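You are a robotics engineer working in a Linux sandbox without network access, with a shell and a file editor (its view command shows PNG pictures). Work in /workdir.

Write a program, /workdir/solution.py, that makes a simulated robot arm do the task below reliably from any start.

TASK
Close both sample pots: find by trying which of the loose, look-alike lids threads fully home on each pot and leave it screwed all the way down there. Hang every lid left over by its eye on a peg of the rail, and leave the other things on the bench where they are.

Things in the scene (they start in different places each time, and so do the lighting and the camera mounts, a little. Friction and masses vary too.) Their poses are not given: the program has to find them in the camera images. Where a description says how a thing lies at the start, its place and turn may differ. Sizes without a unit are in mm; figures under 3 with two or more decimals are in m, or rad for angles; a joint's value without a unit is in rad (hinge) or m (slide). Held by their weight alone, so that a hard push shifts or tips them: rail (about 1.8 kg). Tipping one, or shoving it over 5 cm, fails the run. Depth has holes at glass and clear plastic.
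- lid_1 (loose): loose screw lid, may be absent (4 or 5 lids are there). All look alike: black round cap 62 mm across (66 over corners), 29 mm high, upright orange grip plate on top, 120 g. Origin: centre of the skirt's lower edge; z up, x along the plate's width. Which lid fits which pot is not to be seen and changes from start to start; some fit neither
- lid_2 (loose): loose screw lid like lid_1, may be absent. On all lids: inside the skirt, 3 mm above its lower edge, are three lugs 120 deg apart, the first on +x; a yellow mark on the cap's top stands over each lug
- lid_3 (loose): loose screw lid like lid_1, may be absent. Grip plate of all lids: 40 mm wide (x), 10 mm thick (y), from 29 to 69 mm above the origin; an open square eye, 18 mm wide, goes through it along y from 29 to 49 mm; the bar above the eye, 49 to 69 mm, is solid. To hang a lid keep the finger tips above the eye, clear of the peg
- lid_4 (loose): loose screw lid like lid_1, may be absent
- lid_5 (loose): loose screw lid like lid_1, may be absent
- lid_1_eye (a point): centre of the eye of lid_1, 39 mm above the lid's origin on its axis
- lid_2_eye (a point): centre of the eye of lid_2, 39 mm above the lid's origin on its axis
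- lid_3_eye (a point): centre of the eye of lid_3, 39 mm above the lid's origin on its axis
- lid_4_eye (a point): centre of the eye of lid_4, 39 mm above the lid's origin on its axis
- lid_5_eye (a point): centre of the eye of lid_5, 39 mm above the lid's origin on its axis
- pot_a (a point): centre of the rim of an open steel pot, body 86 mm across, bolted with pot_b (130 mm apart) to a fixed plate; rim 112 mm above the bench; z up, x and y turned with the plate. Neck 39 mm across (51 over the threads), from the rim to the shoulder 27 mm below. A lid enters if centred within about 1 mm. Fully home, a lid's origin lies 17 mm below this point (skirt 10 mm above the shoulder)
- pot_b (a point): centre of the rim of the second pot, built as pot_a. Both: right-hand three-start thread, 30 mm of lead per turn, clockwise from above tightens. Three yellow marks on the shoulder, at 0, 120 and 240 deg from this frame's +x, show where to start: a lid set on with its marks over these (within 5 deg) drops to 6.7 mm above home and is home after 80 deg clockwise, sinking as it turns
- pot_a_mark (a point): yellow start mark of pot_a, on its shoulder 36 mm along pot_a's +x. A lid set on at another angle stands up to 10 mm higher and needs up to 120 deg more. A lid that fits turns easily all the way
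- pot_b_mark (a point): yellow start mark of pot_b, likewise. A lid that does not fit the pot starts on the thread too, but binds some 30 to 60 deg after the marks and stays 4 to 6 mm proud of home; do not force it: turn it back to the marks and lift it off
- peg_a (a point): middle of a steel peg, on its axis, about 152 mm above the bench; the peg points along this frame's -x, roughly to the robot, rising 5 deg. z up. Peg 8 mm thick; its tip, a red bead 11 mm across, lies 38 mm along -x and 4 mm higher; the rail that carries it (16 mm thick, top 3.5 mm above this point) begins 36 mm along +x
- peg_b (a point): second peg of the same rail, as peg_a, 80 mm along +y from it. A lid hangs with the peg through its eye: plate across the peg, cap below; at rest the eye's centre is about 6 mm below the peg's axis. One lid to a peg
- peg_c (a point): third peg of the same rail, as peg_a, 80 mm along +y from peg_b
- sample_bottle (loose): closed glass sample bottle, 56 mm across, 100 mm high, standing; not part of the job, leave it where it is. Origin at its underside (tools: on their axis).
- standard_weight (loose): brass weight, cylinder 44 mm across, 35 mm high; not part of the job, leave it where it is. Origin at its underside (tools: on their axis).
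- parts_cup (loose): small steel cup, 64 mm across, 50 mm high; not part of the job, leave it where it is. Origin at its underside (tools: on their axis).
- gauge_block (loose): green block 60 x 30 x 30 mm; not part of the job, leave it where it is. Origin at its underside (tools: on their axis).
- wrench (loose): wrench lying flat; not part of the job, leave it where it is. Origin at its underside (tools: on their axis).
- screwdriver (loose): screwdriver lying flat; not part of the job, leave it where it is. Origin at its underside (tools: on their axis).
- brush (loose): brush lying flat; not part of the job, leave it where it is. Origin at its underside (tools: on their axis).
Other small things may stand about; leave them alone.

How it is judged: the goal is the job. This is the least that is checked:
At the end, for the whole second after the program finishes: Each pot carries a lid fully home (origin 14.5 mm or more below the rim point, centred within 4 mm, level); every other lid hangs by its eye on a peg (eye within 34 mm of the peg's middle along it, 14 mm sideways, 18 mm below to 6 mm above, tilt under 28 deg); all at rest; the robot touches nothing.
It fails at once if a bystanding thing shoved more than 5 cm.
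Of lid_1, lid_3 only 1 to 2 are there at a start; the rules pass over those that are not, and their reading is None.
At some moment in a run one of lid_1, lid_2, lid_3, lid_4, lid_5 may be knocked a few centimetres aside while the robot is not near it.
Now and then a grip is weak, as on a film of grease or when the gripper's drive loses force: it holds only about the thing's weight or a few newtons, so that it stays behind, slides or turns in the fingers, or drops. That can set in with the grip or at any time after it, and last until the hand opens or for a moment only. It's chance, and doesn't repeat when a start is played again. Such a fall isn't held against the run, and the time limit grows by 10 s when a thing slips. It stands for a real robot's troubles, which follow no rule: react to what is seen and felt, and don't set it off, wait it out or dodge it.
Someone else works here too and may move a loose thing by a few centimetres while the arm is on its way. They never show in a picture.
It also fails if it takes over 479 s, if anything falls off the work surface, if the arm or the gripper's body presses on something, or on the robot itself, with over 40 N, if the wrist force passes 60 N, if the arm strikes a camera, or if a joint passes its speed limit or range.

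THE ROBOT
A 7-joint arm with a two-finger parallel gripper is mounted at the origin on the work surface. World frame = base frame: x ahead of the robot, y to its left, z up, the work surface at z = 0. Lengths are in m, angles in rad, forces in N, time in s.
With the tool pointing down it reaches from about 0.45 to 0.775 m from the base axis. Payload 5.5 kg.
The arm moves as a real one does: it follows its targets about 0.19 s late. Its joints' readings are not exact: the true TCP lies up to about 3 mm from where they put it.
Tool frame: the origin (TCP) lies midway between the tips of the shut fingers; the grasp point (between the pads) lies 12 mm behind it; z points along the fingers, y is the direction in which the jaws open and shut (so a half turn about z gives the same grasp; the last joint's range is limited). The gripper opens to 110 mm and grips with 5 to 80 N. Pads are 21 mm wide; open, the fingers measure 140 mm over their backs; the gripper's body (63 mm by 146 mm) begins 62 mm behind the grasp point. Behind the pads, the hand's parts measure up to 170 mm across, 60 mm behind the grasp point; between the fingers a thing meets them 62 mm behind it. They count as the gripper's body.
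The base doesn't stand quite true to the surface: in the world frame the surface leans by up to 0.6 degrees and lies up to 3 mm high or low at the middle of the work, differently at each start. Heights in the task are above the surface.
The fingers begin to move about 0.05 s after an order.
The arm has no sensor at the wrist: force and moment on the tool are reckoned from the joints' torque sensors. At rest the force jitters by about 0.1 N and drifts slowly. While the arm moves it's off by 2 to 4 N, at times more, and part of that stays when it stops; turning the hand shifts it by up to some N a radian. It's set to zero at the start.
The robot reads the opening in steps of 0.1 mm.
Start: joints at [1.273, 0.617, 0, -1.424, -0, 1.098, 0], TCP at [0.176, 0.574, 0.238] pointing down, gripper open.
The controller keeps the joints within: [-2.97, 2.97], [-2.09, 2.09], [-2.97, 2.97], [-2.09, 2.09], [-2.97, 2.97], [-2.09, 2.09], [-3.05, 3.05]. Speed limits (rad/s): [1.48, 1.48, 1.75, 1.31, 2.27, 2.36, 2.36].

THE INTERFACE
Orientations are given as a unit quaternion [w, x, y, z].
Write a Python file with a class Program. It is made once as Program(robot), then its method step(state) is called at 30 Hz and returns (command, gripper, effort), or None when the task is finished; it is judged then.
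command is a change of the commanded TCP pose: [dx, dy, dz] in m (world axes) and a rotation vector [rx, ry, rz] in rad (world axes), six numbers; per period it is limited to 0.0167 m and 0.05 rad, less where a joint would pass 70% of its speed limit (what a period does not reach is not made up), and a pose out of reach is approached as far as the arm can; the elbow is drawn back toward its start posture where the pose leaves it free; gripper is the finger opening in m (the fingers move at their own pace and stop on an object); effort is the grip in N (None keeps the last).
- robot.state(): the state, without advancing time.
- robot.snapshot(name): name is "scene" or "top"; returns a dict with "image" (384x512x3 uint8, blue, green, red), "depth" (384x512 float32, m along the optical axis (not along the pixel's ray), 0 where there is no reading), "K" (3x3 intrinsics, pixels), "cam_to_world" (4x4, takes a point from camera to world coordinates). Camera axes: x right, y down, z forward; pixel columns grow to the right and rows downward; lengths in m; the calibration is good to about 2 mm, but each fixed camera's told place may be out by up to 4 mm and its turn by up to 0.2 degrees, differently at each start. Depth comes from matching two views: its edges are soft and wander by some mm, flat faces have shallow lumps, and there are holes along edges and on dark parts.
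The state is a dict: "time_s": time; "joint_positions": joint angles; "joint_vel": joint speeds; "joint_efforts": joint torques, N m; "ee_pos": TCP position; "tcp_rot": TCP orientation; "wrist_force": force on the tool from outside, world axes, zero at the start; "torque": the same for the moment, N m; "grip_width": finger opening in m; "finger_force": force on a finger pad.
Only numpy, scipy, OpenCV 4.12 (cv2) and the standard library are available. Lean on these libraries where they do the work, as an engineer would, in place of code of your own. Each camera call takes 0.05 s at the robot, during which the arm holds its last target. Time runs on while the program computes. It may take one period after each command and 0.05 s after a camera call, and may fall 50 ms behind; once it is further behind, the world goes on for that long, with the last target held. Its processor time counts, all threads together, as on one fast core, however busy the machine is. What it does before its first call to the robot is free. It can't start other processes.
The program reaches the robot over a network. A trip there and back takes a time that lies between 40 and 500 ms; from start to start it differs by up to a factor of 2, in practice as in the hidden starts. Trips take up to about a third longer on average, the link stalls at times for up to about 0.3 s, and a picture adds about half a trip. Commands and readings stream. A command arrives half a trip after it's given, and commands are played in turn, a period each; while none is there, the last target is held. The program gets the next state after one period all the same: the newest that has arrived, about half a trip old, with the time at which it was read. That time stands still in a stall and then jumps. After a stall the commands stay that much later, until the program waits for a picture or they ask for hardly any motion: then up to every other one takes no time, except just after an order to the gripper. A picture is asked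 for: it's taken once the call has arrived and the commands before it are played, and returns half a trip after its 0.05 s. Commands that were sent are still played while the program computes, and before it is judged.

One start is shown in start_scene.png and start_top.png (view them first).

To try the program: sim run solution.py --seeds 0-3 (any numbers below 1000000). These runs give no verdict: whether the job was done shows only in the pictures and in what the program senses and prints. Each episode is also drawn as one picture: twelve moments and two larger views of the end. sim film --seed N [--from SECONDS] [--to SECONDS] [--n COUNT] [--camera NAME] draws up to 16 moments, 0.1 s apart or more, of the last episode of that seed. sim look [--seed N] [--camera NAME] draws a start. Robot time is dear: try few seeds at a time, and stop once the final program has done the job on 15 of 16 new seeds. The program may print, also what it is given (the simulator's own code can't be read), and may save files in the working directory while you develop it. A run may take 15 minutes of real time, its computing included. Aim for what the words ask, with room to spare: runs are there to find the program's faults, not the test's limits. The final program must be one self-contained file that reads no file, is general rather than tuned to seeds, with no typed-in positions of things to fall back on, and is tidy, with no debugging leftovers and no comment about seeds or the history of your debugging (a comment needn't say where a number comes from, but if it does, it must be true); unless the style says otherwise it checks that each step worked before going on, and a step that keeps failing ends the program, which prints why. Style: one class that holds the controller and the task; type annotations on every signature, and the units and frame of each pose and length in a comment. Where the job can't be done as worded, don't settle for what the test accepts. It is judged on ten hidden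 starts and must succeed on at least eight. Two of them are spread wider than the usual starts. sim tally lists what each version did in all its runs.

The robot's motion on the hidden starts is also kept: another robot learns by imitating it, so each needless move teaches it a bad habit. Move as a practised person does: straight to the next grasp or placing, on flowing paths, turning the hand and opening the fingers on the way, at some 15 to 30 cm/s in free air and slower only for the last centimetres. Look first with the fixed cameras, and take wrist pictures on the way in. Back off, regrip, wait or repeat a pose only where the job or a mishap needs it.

```bash
cd /workdir; ls -la; sim --help; nproc; python3 -V
```

View /workdir/start_scene.png

View /workdir/start_top.png

```text
total 560
drwxr-xr-x  3 agent agent   4096 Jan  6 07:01 .
drwxr-xr-x 23 root  root    4096 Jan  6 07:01 ..
drwxr-xr-x  2 agent agent   4096 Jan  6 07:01 pics
-rw-r--r--  1 agent agent 276163 Jan  1  1970 start_scene.png
-rw-r--r--  1 agent agent 279909 Jan  1  1970 start_top.png
usage: sim [-h] {run,look,film,tally} ...

positional arguments:
  {run,look,film,tally}

options:
  -h, --help            show this help message and exit
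4
Python 3.13.15
```

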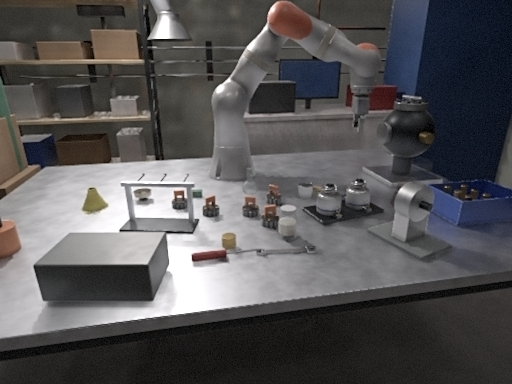

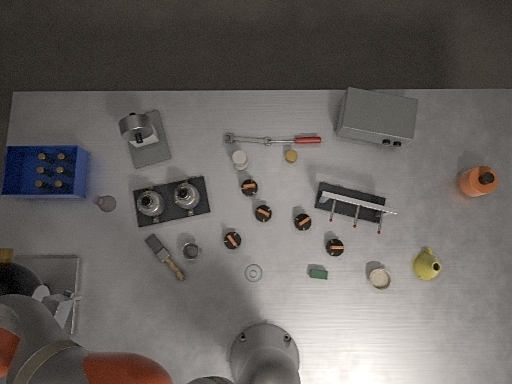

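```bash
cd /workdir; sim run --help; sim look --help; sim film --help; ls pics; python3 -c "import scipy, numpy, cv2; print(scipy.__version__, numpy.__version__)"; python3 -c "import matplotlib"; pip list 2>/dev/null
mkdir -p data
cat > grab.py <<'E'
import numpy as np, pickle, time, os
class Program:
    def __init__(s, robot):
        s.r=robot; s.n=0
    def step(s, st):
        d={'st':st}
        for c in ('top','scene'):
            d[c]=[s.r.snapshot(c) for _ in range(3)]
        print(st, s.r.state())
        k=len(os.listdir('data'))
        pickle.dump(d,open(f'data/g{k}_{int(abs(d["top"][0]["cam_to_world"][0,3])*1e5)}.pkl','wb'))
        print(d['top'][0]['K'],d['top'][0]['cam_to_world'],d['scene'][0]['K'],d['scene'][0]['cam_to_world'])
        return None
E
sim run grab.py --seeds 0-0; ls data pics
```

```text
usage: sim run [-h] [--seeds SEEDS] [--film] program

positional arguments:
  program

options:
  -h, --help     show this help message and exit
  --seeds SEEDS
  --film
usage: sim look [-h] [--seed SEED] [--camera CAMERA]

options:
  -h, --help       show this help message and exit
  --seed SEED
  --camera CAMERA
usage: sim film [-h] [--seed SEED] [--from START] [--to STOP] [--n N]
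                [--camera CAMERA]

options:
  -h, --help       show this help message and exit
  --seed SEED
  --from START
  --to STOP
  --n N
  --camera CAMERA
1.16.1 2.3.5
seed 0: ran (4.61 s)
  peaks (forces smoothed over 0.04 s; joint_speed as a share of its limit): {'wrist_N': 0.04, 'joint_speed': 0.0}
  printed:
    {'time_s': 0.0, 'joint_positions': array([ 1.27299276e+00,  6.17296114e-01,  1.37626629e-05, -1.42439687e+00,
            2.90309527e-08,  1.09828055e+00,  1.35469448e-05]), 'joint_vel': array([-8.82967452e-04, -8.22453659e-05, -7.71551418e-04,  4.81102324e-04,
            4.16748023e-04,  2.19486346e-03,  2.54290479e-04]), 'joint_efforts': array([-1.22729450e-01, -6.02450519e+01, -5.49574035e-01,  2.46266497e+01,
           -6.41134994e-01,  1.78721119e-02,  5.27002263e-03]), 'ee_pos': array([0.17605511, 0.57362413, 0.2375137 ]), 'tcp_rot': array([ 6.48651439e-04, -5.94380404e-01,  8.04183611e-01,  4.84407714e-04]), 'wrist_force': array([0., 0., 0.]), 'torque': array([-0.00243556, -0.00157541, -0.00366347]), 'finger_force': 0.0, 'grip_width': 0.110539} {'time_s': 3.1333, 'joint_positions': array([ 1.27298750e+00,  6.17297278e-01,  3.16247862e-06, -1.42439853e+00,
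            3.94311271e-06,  1.09830011e+00,  4.09917483e-06]), 'joint_vel': array([-0.00021294,  0.00064284, -0.00024628,  0.00024139, -0.00011489,
           -0.00049118,  0.00047848]), 'joint_efforts': array([-7.13140989e-02, -6.02835569e+01, -5.07229462e-01,  2.46278805e+01,
           -6.20729004e-01,  4.88847983e-02,  4.91638745e-03]), 'ee_pos': array([0.17606097, 0.57361557, 0.2375124 ]), 'tcp_rot': array([ 6.40443556e-04, -5.94377905e-01,  8.04185469e-01,  4.76682350e-04]), 'wrist_force': array([ 0.08949114,  0.08122375, -0.12999245]), 'torque': array([ 0.01130488, -0.01796204,  0.01299997]), 'finger_force': 0.0, 'grip_width': 0.110539}
    [[363.14432468   0.         255.81761159]
     [  0.         363.14432468 188.55370941]
     [  0.           0.           1.        ]] [[-0.00588098 -0.98466325  0.17436655  0.35725759]
     [-0.99997517  0.00646774  0.00279704 -0.00676915]
     [-0.0038819  -0.17434577 -0.98467684  1.31861901]
     [ 0.          0.          0.          1.        ]] [[336.10756888   0.         252.00550945]
     [  0.         336.10756888 190.17007596]
     [  0.           0.           1.        ]] [[ 0.17960564  0.36620949 -0.91303473  1.60784983]
     [ 0.98368388 -0.05705902  0.17061741 -0.18379544]
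     [ 0.01038485 -0.92878139 -0.37048249  0.53274881]
     [ 0.          0.          0.          1.        ]]
1 run
data:
g0_35725.pkl

pics:
Traceback (most recent call last):
  File "<string>", line 1, in <module>
    import matplotlib
ModuleNotFoundError: No module named 'matplotlib'
```

```bash
cd /workdir; rm data/*; sed -i 's/print(st, s.r.state())/print(s.r.state()["time_s"])/; /print(d\[/d' grab.py; for i in 0 1 2 3 4 5 6 7 8 9 10 11; do sim run grab.py --seeds $i-$i | grep -v peaks| tr '\n' ' '; echo; done; ls data pics; sim look --seed 1 --camera top; ls -la . pics
```

```text
seed 0: ran (4.61 s)   printed:     3.1333 1 run 
seed 1: ran (3.97 s)   printed:     2.525 1 run 
seed 2: ran (4.74 s)   printed:     3.275 1 run 
seed 3: ran (3.75 s)   printed:     2.3333 1 run 
seed 4: ran (4.88 s)   printed:     3.3833 1 run 
seed 5: ran (3.98 s)   printed:     2.55 1 run 
seed 6: ran (3.93 s)   printed:     2.4917 1 run 
seed 7: ran (3.65 s)   printed:     2.2333 1 run 
seed 8: ran (5.48 s)   printed:     3.9833 1 run 
seed 9: ran (5.07 s)   printed:     3.575 1 run 
seed 10: ran (5.21 s)   printed:     3.6917 1 run 
seed 11: ran (4.25 s)   printed:     2.8083 1 run 
data:
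g0_35725.pkl
g10_38685.pkl
g11_34377.pkl
g1_35220.pkl
g2_34825.pkl
g3_35162.pkl
g4_35114.pkl
g5_35208.pkl
g6_38909.pkl
g7_33451.pkl
g8_37607.pkl
g9_35908.pkl

pics:
picture: /workdir/pics/look_1.png
.:
total 568
drwxr-xr-x  4 agent agent   4096 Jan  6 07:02 .
drwxr-xr-x 23 root  root    4096 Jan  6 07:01 ..
drwxr-xr-x  2 agent agent   4096 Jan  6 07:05 data
-rw-r--r--  1 agent agent    424 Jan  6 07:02 grab.py
drwxr-xr-x  2 agent agent   4096 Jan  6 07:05 pics
-rw-r--r--  1 agent agent 276163 Jan  1  1970 start_scene.png
-rw-r--r--  1 agent agent 279909 Jan  1  1970 start_top.png

pics:
total 276
drwxr-xr-x 2 agent agent   4096 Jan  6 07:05 .
drwxr-xr-x 4 agent agent   4096 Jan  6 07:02 ..
-rw-r--r-- 1 agent agent 270542 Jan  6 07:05 look_1.png
```

```bash
cd /workdir; cat > u.py <<'E'
import pickle,glob,numpy as np,cv2
def load(i): return pickle.load(open(glob.glob(f'data/g{i}_*')[0],'rb'))
E
python3 -c "
from u import *
for c in ('top','scene'):
  ims=[load(i)[c][0]['image'] for i in range(12)]
  cv2.imwrite(f'pics/all_{c}.png',np.vstack([np.hstack(ims[k:k+3]) for k in range(0,12,3)]))
d=load(0)
im=d['top'][0]['image'][130:300,120:420]; de=d['top'][0]['depth'][130:300,120:420]
dv=cv2.applyColorMap(np.clip((de-1.1)/0.35*255,0,255).astype('u1'),cv2.COLORMAP_TURBO)
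cv2.imwrite('pics/z.png',cv2.resize(np.vstack([im,dv]),None,fx=5,fy=5,interpolation=cv2.INTER_CUBIC))
im=d['scene'][0]['image'][160:260,100:400]; de=d['scene'][0]['depth'][160:260,100:400]
dv=cv2.applyColorMap(np.clip((de-0.9)/0.6*255,0,255).astype('u1'),cv2.COLORMAP_TURBO)
cv2.imwrite('pics/z2.png',cv2.resize(np.vstack([im,dv]),None,fx=5,fy=5,interpolation=cv2.INTER_CUBIC))
"
```

View /workdir/pics/all_top.png

View /workdir/pics/all_scene.png

View /workdir/pics/z.png

View /workdir/pics/z2.png

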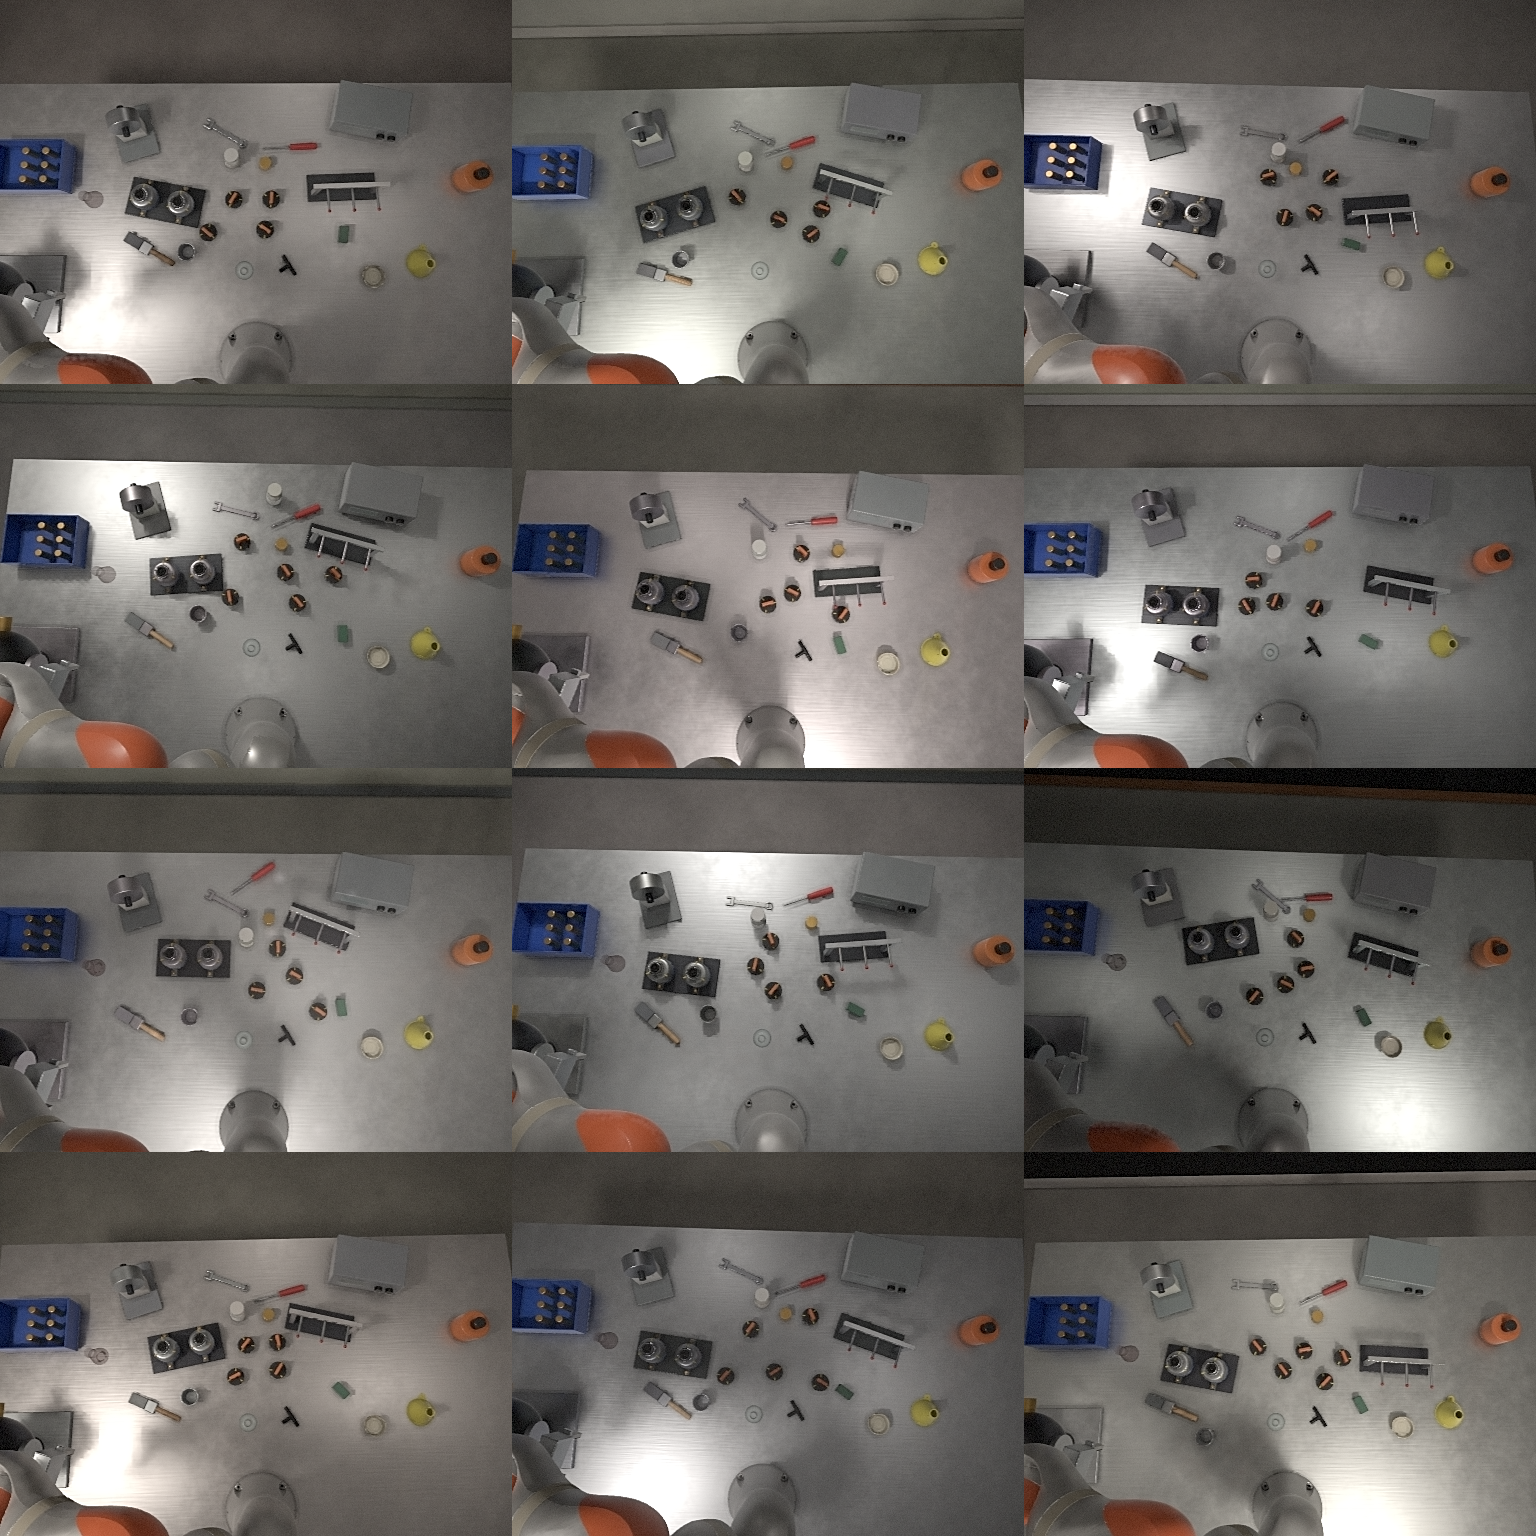

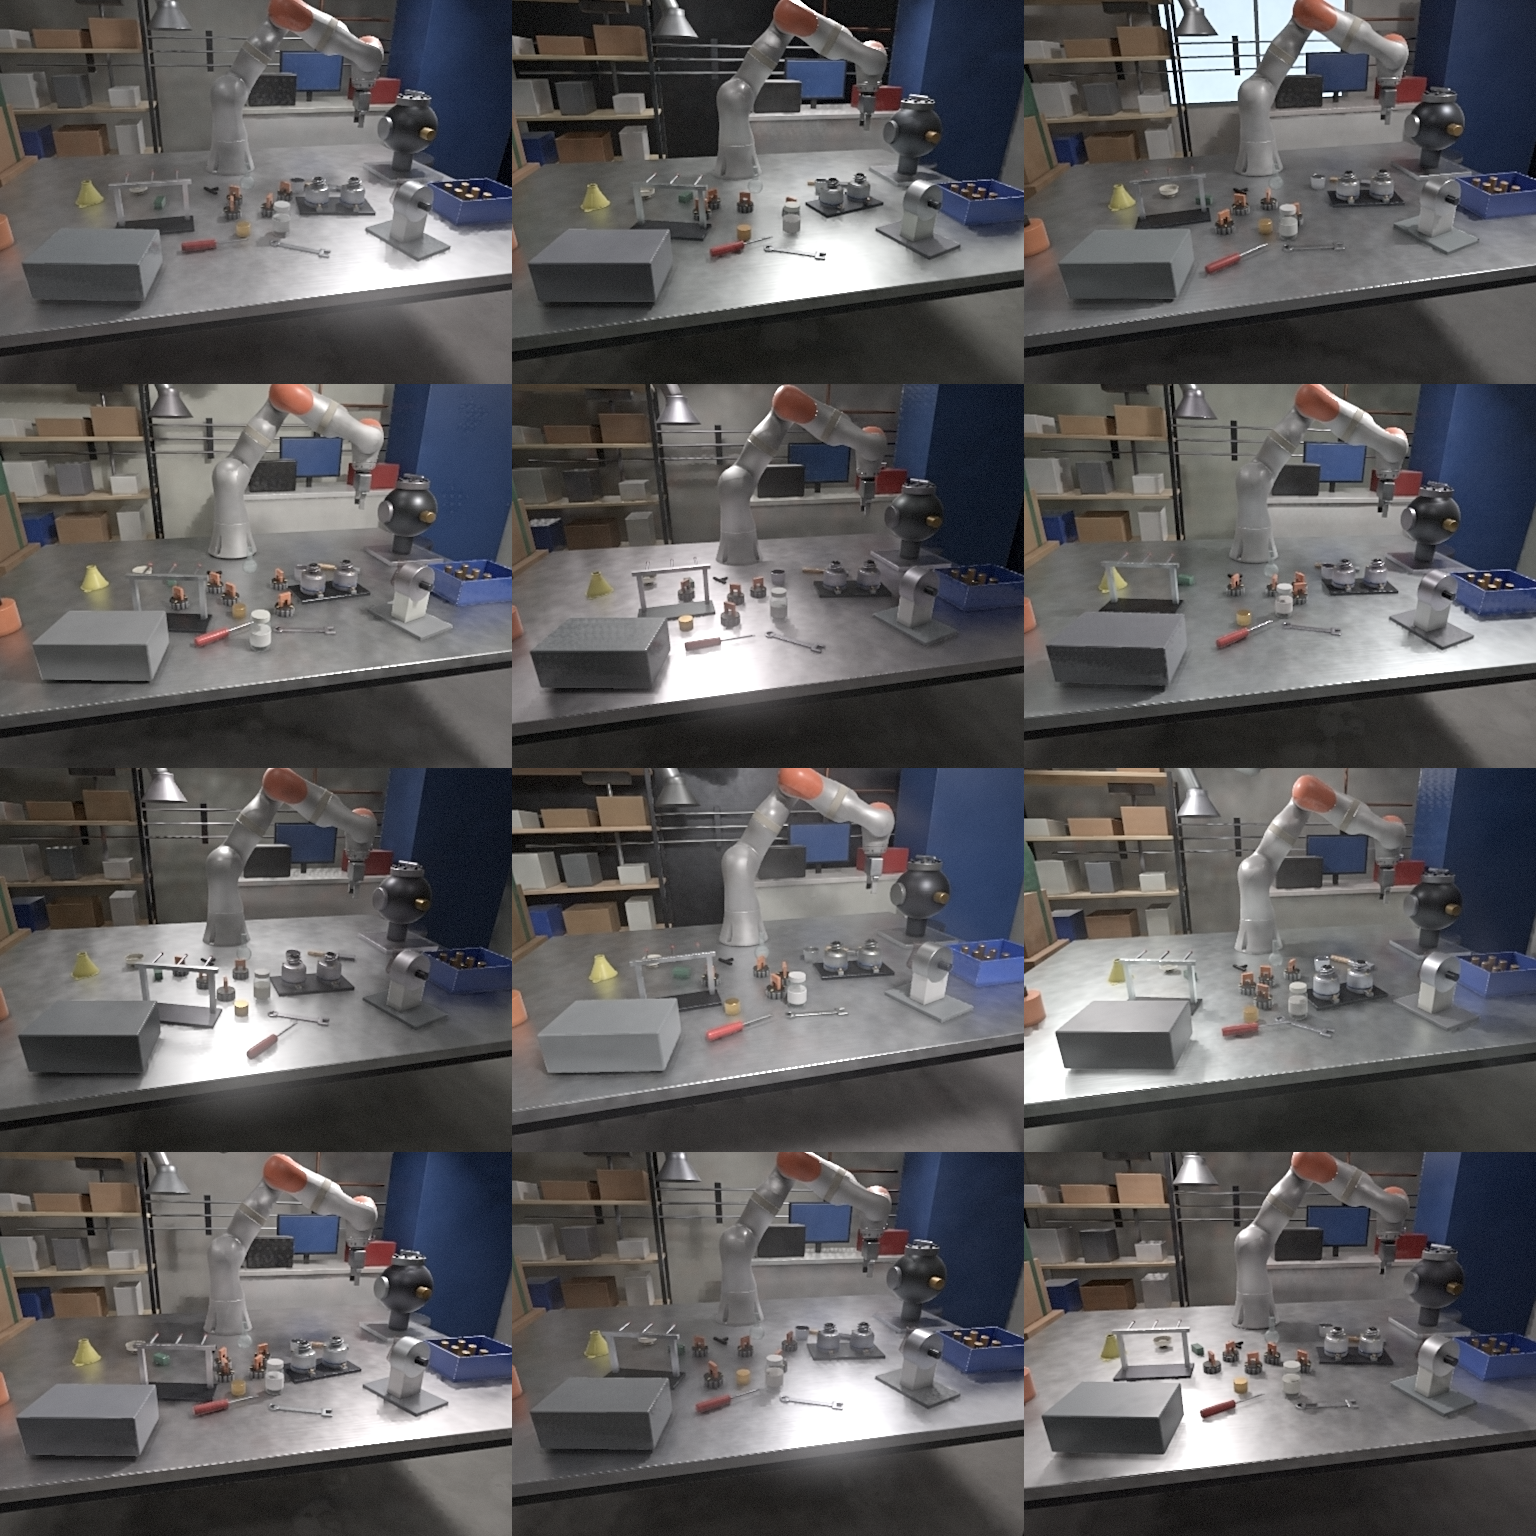

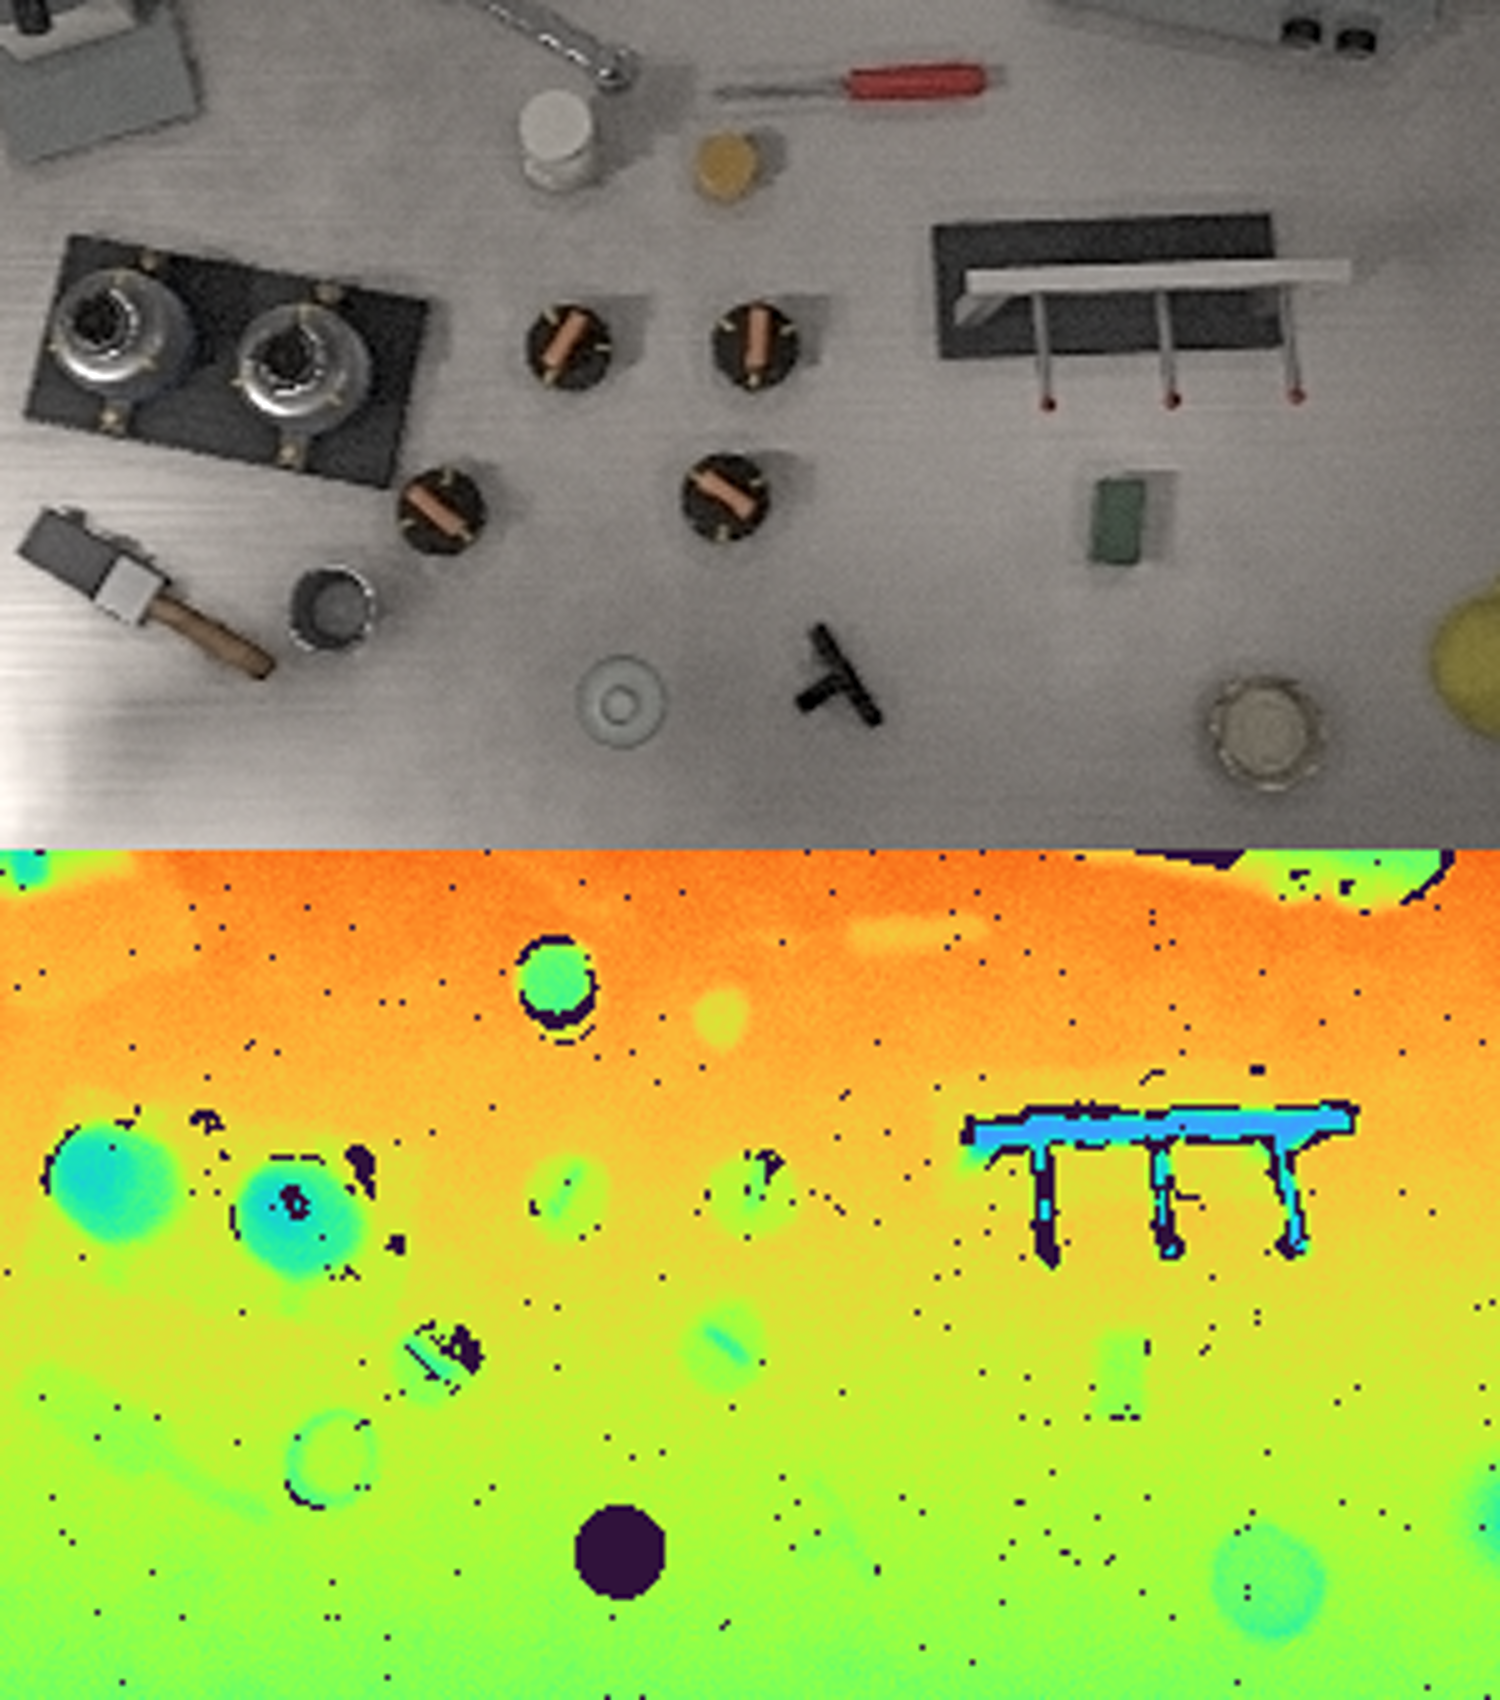

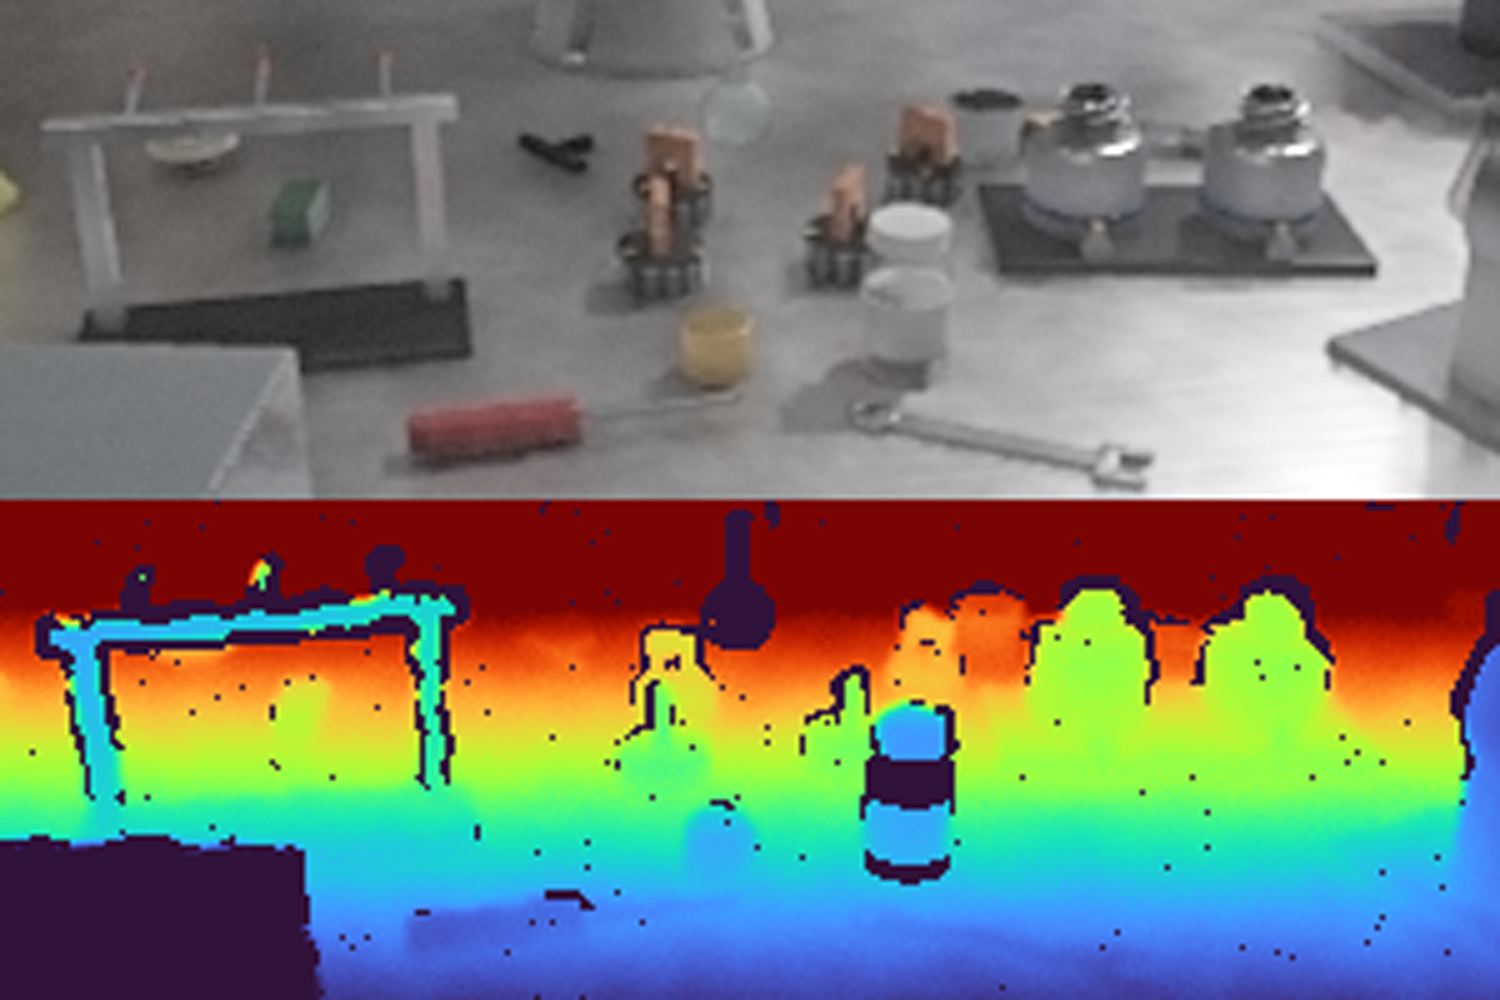

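```bash
cd /workdir; cat >> u.py <<'E'
def cloud(s):
    K=s['K'];T=s['cam_to_world'];d=s['depth']
    v,u=np.mgrid[:384,:512]
    p=np.stack([(u-K[0,2])/K[0,0]*d,(v-K[1,2])/K[1,1]*d,d],-1)
    return p@T[:3,:3].T+T[:3,3], d>0
def plane(s):
    P,ok=cloud(s); ok&=(P[...,0]>.25)&(P[...,0]<.9)&(abs(P[...,1])<.55)&(abs(P[...,2])<.025)
    p=P[ok];A=np.c_[p[:,0]-.55,p[:,1],np.ones(len(p))];m=np.ones(len(p),bool)
    for t in (.008,.005,.004,.004,.004):
        c=np.linalg.lstsq(A[m],p[m,2],rcond=None)[0];r=p[:,2]-A@c;m=abs(r)<t
    return c,r[m].std()
def ortho(s,c,h,x0,x1,y0,y1,res=.001,img=None):
    X,Y=np.meshgrid(np.arange(x1,x0,-res),np.arange(y1,y0,-res),indexing='ij')
    Z=c[0]*(X-.55)+c[1]*Y+c[2]+h
    T=s['cam_to_world'];q=(np.stack([X,Y,Z],-1)-T[:3,3])@T[:3,:3]@s['K'].T
    return cv2.remap(s['image'] if img is None else img,(q[...,0]/q[...,2]).astype('f4'),(q[...,1]/q[...,2]).astype('f4'),cv2.INTER_CUBIC)
E
python3 -c "
from u import *
np.set_printoptions(precision=2,suppress=True)
ims=[];im2=[]
for i in range(12):
  d=load(i)
  print(i,[ (plane(s)[0]*1e3) for s in d['top'][:2]+d['scene'][:2]], plane(d['top'][0])[1],plane(d['scene'][0])[1], np.abs(d['top'][0]['image'].astype(float)-d['top'][1]['image']).mean())
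  s=d['top'][0]
  ims.append(ortho(s,plane(s)[0],.085,.44,.72,.08,.48,.0007))
  im2.append(ortho(s,plane(s)[0],.029,.38,.78,-.48,.2,.001))
cv2.imwrite('pics/z.png',np.vstack([np.hstack(ims[k:k+3]) for k in range(0,12,3)]))
cv2.imwrite('pics/z2.png',np.vstack([np.hstack(im2[k:k+3]) for k in range(0,12,3)]))
"
```

View /workdir/pics/z.png

View /workdir/pics/z2.png

```text
0 [array([ 0.02,  6.75, 11.48]), array([-0.72,  6.43, 11.39]), array([-3.9 ,  8.25,  9.68]), array([-3.11,  8.04,  9.71])] 0.002085602951838521 0.0017854271985507876 3.0255872938368054
1 [array([-10.04,   2.29,   2.11]), array([-10.26,   2.09,   1.99]), array([-6.  , -1.1 , -3.39]), array([-6.99, -2.13, -3.31])] 0.0021027251229782853 0.0017456246519940725 2.928226047092014
2 [array([3.09, 7.16, 9.23]), array([4.19, 6.96, 9.23]), array([ 0.1 ,  8.14, -4.18]), array([ 2.21,  8.43, -4.53])] 0.002090797738245338 0.001820004427600855 2.996917724609375
3 [array([10.53,  0.82, -3.95]), array([10.44,  0.7 , -3.88]), array([11.08,  1.9 , -4.06]), array([12.22,  1.45, -4.4 ])] 0.002089131923921889 0.0018570395224436888 2.9839358859592013
4 [array([-5.5 ,  0.1 , -3.72]), array([-6.24, -0.08, -3.67]), array([-9.36, -3.49,  7.45]), array([-10.35,  -2.87,   7.68])] 0.0021020109021597914 0.001792102785855901 2.857213338216146
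5 [array([-0.24,  9.5 , -5.89]), array([-0.6 ,  9.63, -5.92]), array([-1.29,  7.49,  0.57]), array([-1.5 ,  7.15,  0.66])] 0.0021046647502698215 0.0017664032775573028 2.966035630967882
6 [array([-6.5 ,  0.38, -3.35]), array([-6.47,  0.86, -3.38]), array([-5.77,  3.09,  2.07]), array([-5.75,  3.42,  2.12])] 0.002101281877121634 0.001847324553848076 2.965096367730035
7 [array([6.14, 7.03, 3.09]), array([6.55, 7.26, 3.04]), array([2.69, 8.37, 4.14]), array([0.77, 8.77, 4.27])] 0.0020876284334994085 0.0017089370760034594 2.9590827094184027
8 [array([-3.91, -2.06,  4.16]), array([-3.45, -2.3 ,  4.16]), array([-1.4 , -3.41, -4.9 ]), array([-1.4 , -2.15, -4.85])] 0.002095902291099274 0.0018046660821732202 3.9586978488498263
9 [array([-6.5 , -3.04,  1.67]), array([-6.22, -3.45,  1.7 ]), array([-6.05, -1.15, -2.2 ]), array([-5.41, -0.47, -2.1 ])] 0.002103250578784519 0.001799924485464967 2.937288072374132
10 [array([-7.18,  5.92,  1.27]), array([-7.11,  6.14,  1.18]), array([-3.99,  6.04,  0.38]), array([-5.45,  6.25,  0.66])] 0.0021148602882936863 0.0017801009132620783 3.2697940402560763
11 [array([ 1.75, -3.5 , -8.64]), array([ 1.34, -3.64, -8.78]), array([ 1.63, -4.05, -2.91]), array([ 1.2 , -4.38, -2.7 ])] 0.002109222613872574 0.001754819508019173 3.2651163736979165
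```

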